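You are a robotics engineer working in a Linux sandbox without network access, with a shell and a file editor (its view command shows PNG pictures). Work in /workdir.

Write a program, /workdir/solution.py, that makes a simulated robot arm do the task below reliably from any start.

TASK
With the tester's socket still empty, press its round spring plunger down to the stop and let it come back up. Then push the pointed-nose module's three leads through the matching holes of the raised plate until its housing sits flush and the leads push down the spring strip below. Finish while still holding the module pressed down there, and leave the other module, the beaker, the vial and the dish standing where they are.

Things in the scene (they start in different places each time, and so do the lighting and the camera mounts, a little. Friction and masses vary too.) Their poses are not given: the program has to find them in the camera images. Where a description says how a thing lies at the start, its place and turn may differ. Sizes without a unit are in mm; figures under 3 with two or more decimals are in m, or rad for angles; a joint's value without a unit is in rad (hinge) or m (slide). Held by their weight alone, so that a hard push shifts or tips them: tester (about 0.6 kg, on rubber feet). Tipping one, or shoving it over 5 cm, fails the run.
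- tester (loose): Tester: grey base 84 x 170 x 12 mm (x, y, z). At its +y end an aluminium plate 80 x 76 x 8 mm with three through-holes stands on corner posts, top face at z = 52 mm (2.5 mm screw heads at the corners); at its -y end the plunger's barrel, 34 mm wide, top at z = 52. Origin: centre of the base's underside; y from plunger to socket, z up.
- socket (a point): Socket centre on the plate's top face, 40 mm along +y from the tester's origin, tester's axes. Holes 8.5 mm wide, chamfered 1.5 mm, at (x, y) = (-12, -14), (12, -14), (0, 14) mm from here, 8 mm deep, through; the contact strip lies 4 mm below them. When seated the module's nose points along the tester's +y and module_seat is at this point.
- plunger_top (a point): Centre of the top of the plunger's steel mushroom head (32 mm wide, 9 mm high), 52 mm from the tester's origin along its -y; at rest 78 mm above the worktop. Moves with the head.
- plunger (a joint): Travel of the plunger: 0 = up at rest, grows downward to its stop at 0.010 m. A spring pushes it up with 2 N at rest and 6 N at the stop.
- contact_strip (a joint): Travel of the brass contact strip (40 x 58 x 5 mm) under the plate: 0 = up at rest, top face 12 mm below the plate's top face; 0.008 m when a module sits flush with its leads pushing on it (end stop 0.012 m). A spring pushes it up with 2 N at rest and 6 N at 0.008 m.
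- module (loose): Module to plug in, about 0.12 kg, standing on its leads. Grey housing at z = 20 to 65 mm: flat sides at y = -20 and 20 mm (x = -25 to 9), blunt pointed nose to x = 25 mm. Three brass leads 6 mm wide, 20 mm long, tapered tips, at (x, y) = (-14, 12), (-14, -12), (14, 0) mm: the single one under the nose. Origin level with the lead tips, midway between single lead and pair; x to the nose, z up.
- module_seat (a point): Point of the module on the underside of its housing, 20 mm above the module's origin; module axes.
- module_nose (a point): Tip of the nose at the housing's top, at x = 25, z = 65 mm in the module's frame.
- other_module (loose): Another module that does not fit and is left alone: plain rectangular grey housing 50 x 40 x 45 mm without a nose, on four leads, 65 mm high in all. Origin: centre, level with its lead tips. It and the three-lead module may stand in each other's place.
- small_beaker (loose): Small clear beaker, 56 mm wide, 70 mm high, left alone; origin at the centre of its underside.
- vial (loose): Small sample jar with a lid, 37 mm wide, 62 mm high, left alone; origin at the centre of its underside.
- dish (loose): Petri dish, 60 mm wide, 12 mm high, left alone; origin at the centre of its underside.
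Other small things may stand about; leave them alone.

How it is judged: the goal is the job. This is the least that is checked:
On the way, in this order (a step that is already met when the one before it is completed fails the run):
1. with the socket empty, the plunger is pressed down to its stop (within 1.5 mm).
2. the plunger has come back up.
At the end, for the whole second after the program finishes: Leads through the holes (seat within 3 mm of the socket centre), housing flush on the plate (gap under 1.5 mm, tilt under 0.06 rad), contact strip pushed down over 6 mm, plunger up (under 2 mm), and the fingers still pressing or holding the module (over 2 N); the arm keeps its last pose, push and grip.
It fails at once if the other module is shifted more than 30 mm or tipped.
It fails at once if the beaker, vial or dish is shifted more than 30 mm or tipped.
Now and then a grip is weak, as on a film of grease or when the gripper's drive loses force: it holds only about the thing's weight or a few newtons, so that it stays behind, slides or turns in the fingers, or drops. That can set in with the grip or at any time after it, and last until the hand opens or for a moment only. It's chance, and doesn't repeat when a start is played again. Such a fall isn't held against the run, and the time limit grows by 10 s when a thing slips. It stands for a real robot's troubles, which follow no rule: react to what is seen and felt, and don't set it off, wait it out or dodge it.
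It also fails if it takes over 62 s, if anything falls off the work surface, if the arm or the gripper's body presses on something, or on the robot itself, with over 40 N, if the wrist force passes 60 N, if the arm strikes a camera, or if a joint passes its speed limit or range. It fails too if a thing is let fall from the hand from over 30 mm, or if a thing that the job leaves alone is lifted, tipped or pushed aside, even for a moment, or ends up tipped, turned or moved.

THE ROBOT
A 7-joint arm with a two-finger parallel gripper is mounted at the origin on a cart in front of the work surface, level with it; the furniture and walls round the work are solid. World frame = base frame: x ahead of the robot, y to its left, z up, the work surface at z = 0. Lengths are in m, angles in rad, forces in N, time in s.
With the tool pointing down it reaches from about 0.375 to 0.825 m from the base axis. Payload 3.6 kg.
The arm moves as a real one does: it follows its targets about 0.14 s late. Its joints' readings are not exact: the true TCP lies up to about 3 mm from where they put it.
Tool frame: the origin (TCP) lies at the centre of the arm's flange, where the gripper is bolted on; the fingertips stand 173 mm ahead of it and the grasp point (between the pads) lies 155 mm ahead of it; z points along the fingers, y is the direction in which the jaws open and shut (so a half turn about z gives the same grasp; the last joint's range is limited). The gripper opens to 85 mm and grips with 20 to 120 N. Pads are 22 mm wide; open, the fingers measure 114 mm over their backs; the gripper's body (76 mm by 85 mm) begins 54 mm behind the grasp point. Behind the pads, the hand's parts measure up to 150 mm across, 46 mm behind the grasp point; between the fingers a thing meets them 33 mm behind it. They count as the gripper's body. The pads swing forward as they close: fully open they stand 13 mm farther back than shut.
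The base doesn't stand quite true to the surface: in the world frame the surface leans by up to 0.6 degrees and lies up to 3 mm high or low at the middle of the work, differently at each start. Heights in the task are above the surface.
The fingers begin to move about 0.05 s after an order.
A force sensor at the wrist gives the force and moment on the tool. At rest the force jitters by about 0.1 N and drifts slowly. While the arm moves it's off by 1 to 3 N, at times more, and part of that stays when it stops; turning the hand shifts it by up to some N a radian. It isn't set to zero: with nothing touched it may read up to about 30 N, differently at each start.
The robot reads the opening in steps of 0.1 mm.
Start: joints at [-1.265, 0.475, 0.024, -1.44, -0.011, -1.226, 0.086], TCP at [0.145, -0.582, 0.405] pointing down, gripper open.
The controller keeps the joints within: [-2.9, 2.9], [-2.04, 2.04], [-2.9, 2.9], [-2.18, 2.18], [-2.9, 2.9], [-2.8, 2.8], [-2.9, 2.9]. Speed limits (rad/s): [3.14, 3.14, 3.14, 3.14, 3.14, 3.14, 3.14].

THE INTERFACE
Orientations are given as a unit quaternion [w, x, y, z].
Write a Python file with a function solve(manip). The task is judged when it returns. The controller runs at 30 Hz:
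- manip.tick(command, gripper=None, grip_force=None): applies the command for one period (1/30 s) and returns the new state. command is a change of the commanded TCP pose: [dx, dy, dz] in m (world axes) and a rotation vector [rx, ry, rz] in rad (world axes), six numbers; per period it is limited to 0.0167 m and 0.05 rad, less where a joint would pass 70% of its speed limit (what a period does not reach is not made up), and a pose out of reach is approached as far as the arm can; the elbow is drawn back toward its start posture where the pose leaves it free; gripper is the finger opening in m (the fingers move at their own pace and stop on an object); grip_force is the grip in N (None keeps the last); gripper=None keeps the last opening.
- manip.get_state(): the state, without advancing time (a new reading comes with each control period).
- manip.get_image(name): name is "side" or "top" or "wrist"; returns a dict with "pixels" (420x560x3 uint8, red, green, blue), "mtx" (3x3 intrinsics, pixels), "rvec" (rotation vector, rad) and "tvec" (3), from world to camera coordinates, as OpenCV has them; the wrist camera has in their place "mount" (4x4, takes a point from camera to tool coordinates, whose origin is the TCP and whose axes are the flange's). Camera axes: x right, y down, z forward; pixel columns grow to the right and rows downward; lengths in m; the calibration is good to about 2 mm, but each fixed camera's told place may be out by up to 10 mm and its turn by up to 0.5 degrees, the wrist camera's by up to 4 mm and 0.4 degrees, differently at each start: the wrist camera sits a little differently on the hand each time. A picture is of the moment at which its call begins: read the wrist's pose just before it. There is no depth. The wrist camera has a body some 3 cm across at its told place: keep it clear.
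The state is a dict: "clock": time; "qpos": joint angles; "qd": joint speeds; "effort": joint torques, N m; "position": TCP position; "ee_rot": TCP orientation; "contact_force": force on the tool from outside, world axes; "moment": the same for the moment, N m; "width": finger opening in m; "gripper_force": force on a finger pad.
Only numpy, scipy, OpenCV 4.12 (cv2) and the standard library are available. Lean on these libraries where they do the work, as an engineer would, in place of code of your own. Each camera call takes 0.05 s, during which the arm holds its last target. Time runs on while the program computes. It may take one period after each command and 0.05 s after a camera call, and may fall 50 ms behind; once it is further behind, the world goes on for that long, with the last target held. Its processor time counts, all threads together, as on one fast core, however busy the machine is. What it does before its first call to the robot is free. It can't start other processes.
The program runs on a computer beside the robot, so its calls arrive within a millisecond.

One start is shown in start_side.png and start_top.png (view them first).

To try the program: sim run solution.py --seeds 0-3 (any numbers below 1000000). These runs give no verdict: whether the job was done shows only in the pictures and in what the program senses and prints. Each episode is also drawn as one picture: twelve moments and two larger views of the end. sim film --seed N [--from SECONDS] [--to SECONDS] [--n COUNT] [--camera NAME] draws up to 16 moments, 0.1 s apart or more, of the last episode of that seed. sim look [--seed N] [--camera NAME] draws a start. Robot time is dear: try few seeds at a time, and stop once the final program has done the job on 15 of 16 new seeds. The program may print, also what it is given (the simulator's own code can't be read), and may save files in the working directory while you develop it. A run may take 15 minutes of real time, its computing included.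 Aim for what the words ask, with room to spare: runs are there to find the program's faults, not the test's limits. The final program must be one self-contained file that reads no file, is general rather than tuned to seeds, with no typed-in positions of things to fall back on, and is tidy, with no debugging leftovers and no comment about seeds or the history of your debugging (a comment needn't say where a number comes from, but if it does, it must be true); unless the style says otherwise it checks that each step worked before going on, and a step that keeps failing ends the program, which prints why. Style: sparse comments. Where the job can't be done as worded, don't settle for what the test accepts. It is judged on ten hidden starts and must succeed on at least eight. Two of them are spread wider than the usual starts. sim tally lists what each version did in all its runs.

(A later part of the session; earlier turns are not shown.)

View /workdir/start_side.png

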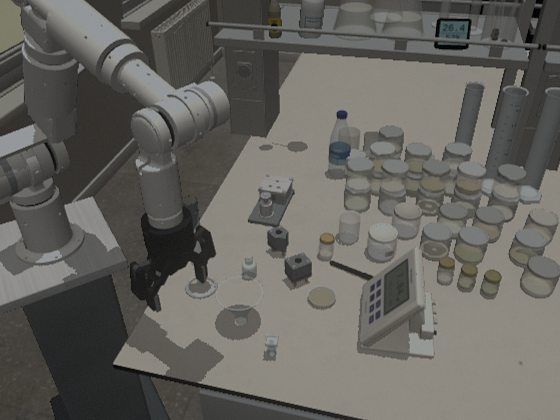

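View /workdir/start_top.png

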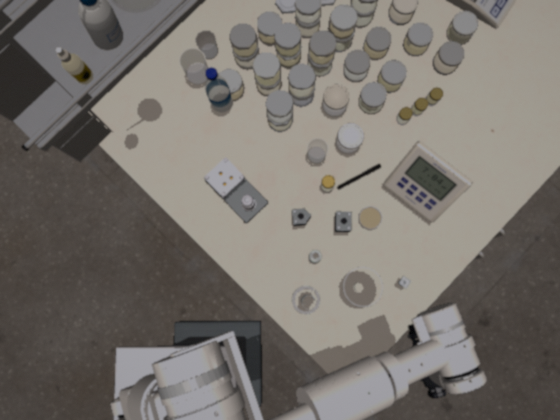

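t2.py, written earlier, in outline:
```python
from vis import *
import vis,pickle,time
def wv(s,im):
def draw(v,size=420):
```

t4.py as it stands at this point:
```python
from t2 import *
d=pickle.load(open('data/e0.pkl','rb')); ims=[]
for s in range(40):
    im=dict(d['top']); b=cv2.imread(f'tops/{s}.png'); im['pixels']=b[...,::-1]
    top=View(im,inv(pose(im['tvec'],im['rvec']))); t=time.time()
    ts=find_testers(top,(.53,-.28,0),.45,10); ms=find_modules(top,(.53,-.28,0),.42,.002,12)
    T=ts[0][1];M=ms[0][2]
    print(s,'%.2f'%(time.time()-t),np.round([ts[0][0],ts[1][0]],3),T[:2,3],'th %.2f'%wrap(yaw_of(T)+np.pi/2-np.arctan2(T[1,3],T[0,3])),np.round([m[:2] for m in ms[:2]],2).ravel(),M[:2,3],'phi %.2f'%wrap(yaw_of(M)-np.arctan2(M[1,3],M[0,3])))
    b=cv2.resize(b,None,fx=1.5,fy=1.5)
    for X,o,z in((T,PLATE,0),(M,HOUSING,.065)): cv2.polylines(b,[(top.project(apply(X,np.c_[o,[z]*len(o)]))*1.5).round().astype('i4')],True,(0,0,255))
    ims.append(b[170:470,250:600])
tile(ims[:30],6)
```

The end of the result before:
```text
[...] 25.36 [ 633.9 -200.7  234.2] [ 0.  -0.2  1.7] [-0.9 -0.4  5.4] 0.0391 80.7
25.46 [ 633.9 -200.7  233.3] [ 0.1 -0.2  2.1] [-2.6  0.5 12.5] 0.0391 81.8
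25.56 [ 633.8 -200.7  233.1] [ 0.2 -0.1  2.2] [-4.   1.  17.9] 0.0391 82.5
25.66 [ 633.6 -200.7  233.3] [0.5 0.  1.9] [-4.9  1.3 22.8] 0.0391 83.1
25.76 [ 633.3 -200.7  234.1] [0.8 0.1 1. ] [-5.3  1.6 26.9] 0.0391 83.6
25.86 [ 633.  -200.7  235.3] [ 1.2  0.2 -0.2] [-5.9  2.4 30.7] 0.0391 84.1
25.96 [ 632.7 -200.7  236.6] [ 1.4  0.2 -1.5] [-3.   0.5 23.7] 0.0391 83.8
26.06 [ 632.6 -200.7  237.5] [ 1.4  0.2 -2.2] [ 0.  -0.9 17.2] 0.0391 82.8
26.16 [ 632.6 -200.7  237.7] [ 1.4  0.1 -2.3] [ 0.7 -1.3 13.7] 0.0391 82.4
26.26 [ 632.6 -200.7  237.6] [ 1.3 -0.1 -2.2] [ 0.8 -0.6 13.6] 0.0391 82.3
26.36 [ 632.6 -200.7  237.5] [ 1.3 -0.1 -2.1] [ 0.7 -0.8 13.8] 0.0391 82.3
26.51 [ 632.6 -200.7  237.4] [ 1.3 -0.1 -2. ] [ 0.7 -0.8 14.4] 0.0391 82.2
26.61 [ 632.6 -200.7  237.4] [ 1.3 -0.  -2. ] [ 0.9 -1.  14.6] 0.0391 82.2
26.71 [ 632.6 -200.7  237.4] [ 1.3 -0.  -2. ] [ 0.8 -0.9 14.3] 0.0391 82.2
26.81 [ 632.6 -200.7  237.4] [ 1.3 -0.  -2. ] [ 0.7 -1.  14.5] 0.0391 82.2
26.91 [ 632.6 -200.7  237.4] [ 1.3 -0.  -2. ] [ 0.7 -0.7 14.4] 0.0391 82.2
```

```bash
cd /workdir; sim film --seed 1 --from 1.8 --to 3.0 --n 4 --camera side; cat > t5.py <<'E'
from t2 import *
import glob
d=pickle.load(open('data/e0.pkl','rb'))
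v=View(d['side'],inv(pose(d['side']['tvec'],d['side']['rvec'])))
b=cv2.imread('pics/film_5_1.png')[0:225,600:900]; b=cv2.resize(b,(1680,1260),interpolation=cv2.INTER_CUBIC)
for uv in [(110*1.867,143*1.867),(125*1.867,161*1.867)]:
    p=v.on_plane(uv,0); print(p)
    for z in np.arange(0,.31,.05):
        q=(v.project(p+(0,0,z))*3).astype(int); cv2.putText(b,'-%.2f'%z,tuple(int(x) for x in q+(25,5)),0,.5,(0,0,255),1)
cv2.imwrite('m.png',b[400:1100,300:1100])
for f in ('17882623','17873859'):
    r=pickle.load(open(f'data/run_{f}.pkl','rb')); view=wv(*r['ims'][0][:2]); y,z=.0425,.16
    pads = np.vstack([segment((0.005, y, z), (-0.008, y, z), 1, 0, 0.001),segment((-0.008, -y, z), (0.005, -y, z), 1, 0, 0.001)])
    shifts = [view.hand @ pose((0, dy, dz)) for dy in np.arange(-0.006, 0.006, 0.0004) for dz in np.arange(-0.006, 0.006, 0.001)]
    T, score = view.match(lambda eye: pads, shifts)
    T, support = view.fit(lambda eye: pads, T, (1e-4, 0.002, 0.003, 1e-4, 1e-4, 1e-4)); print((inv(view.hand) @ T)[:3, 3], score, support)
E
python3 t5.py
```

View /workdir/m.png

```text
picture: /workdir/pics/part_0_1.png
[ 0.2836 -0.3306  0.    ]
[ 0.2916 -0.4602  0.    ]
[ 0.      0.0011 -0.0012] 0.9153328834154599 1.0
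[-0.     -0.0028 -0.0006] 0.8912918065542387 1.0
```

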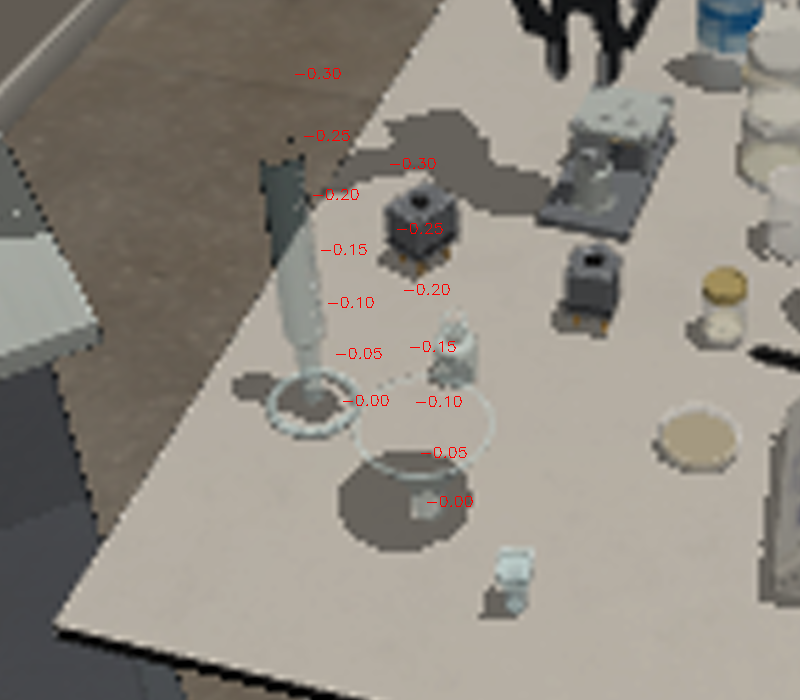

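```bash
cd /workdir; python3 -c "
from t2 import *
ims=[]
for s in range(40):
    b=cv2.imread(f'tops/{s}.png')[195:345,230:420]; b=cv2.resize(b,None,fx=1.35,fy=1.35,interpolation=cv2.INTER_CUBIC); cv2.putText(b,str(s),(2,14),0,.5,(0,0,255)); ims.append(b)
tile(ims,8)"
```

View /workdir/m.png

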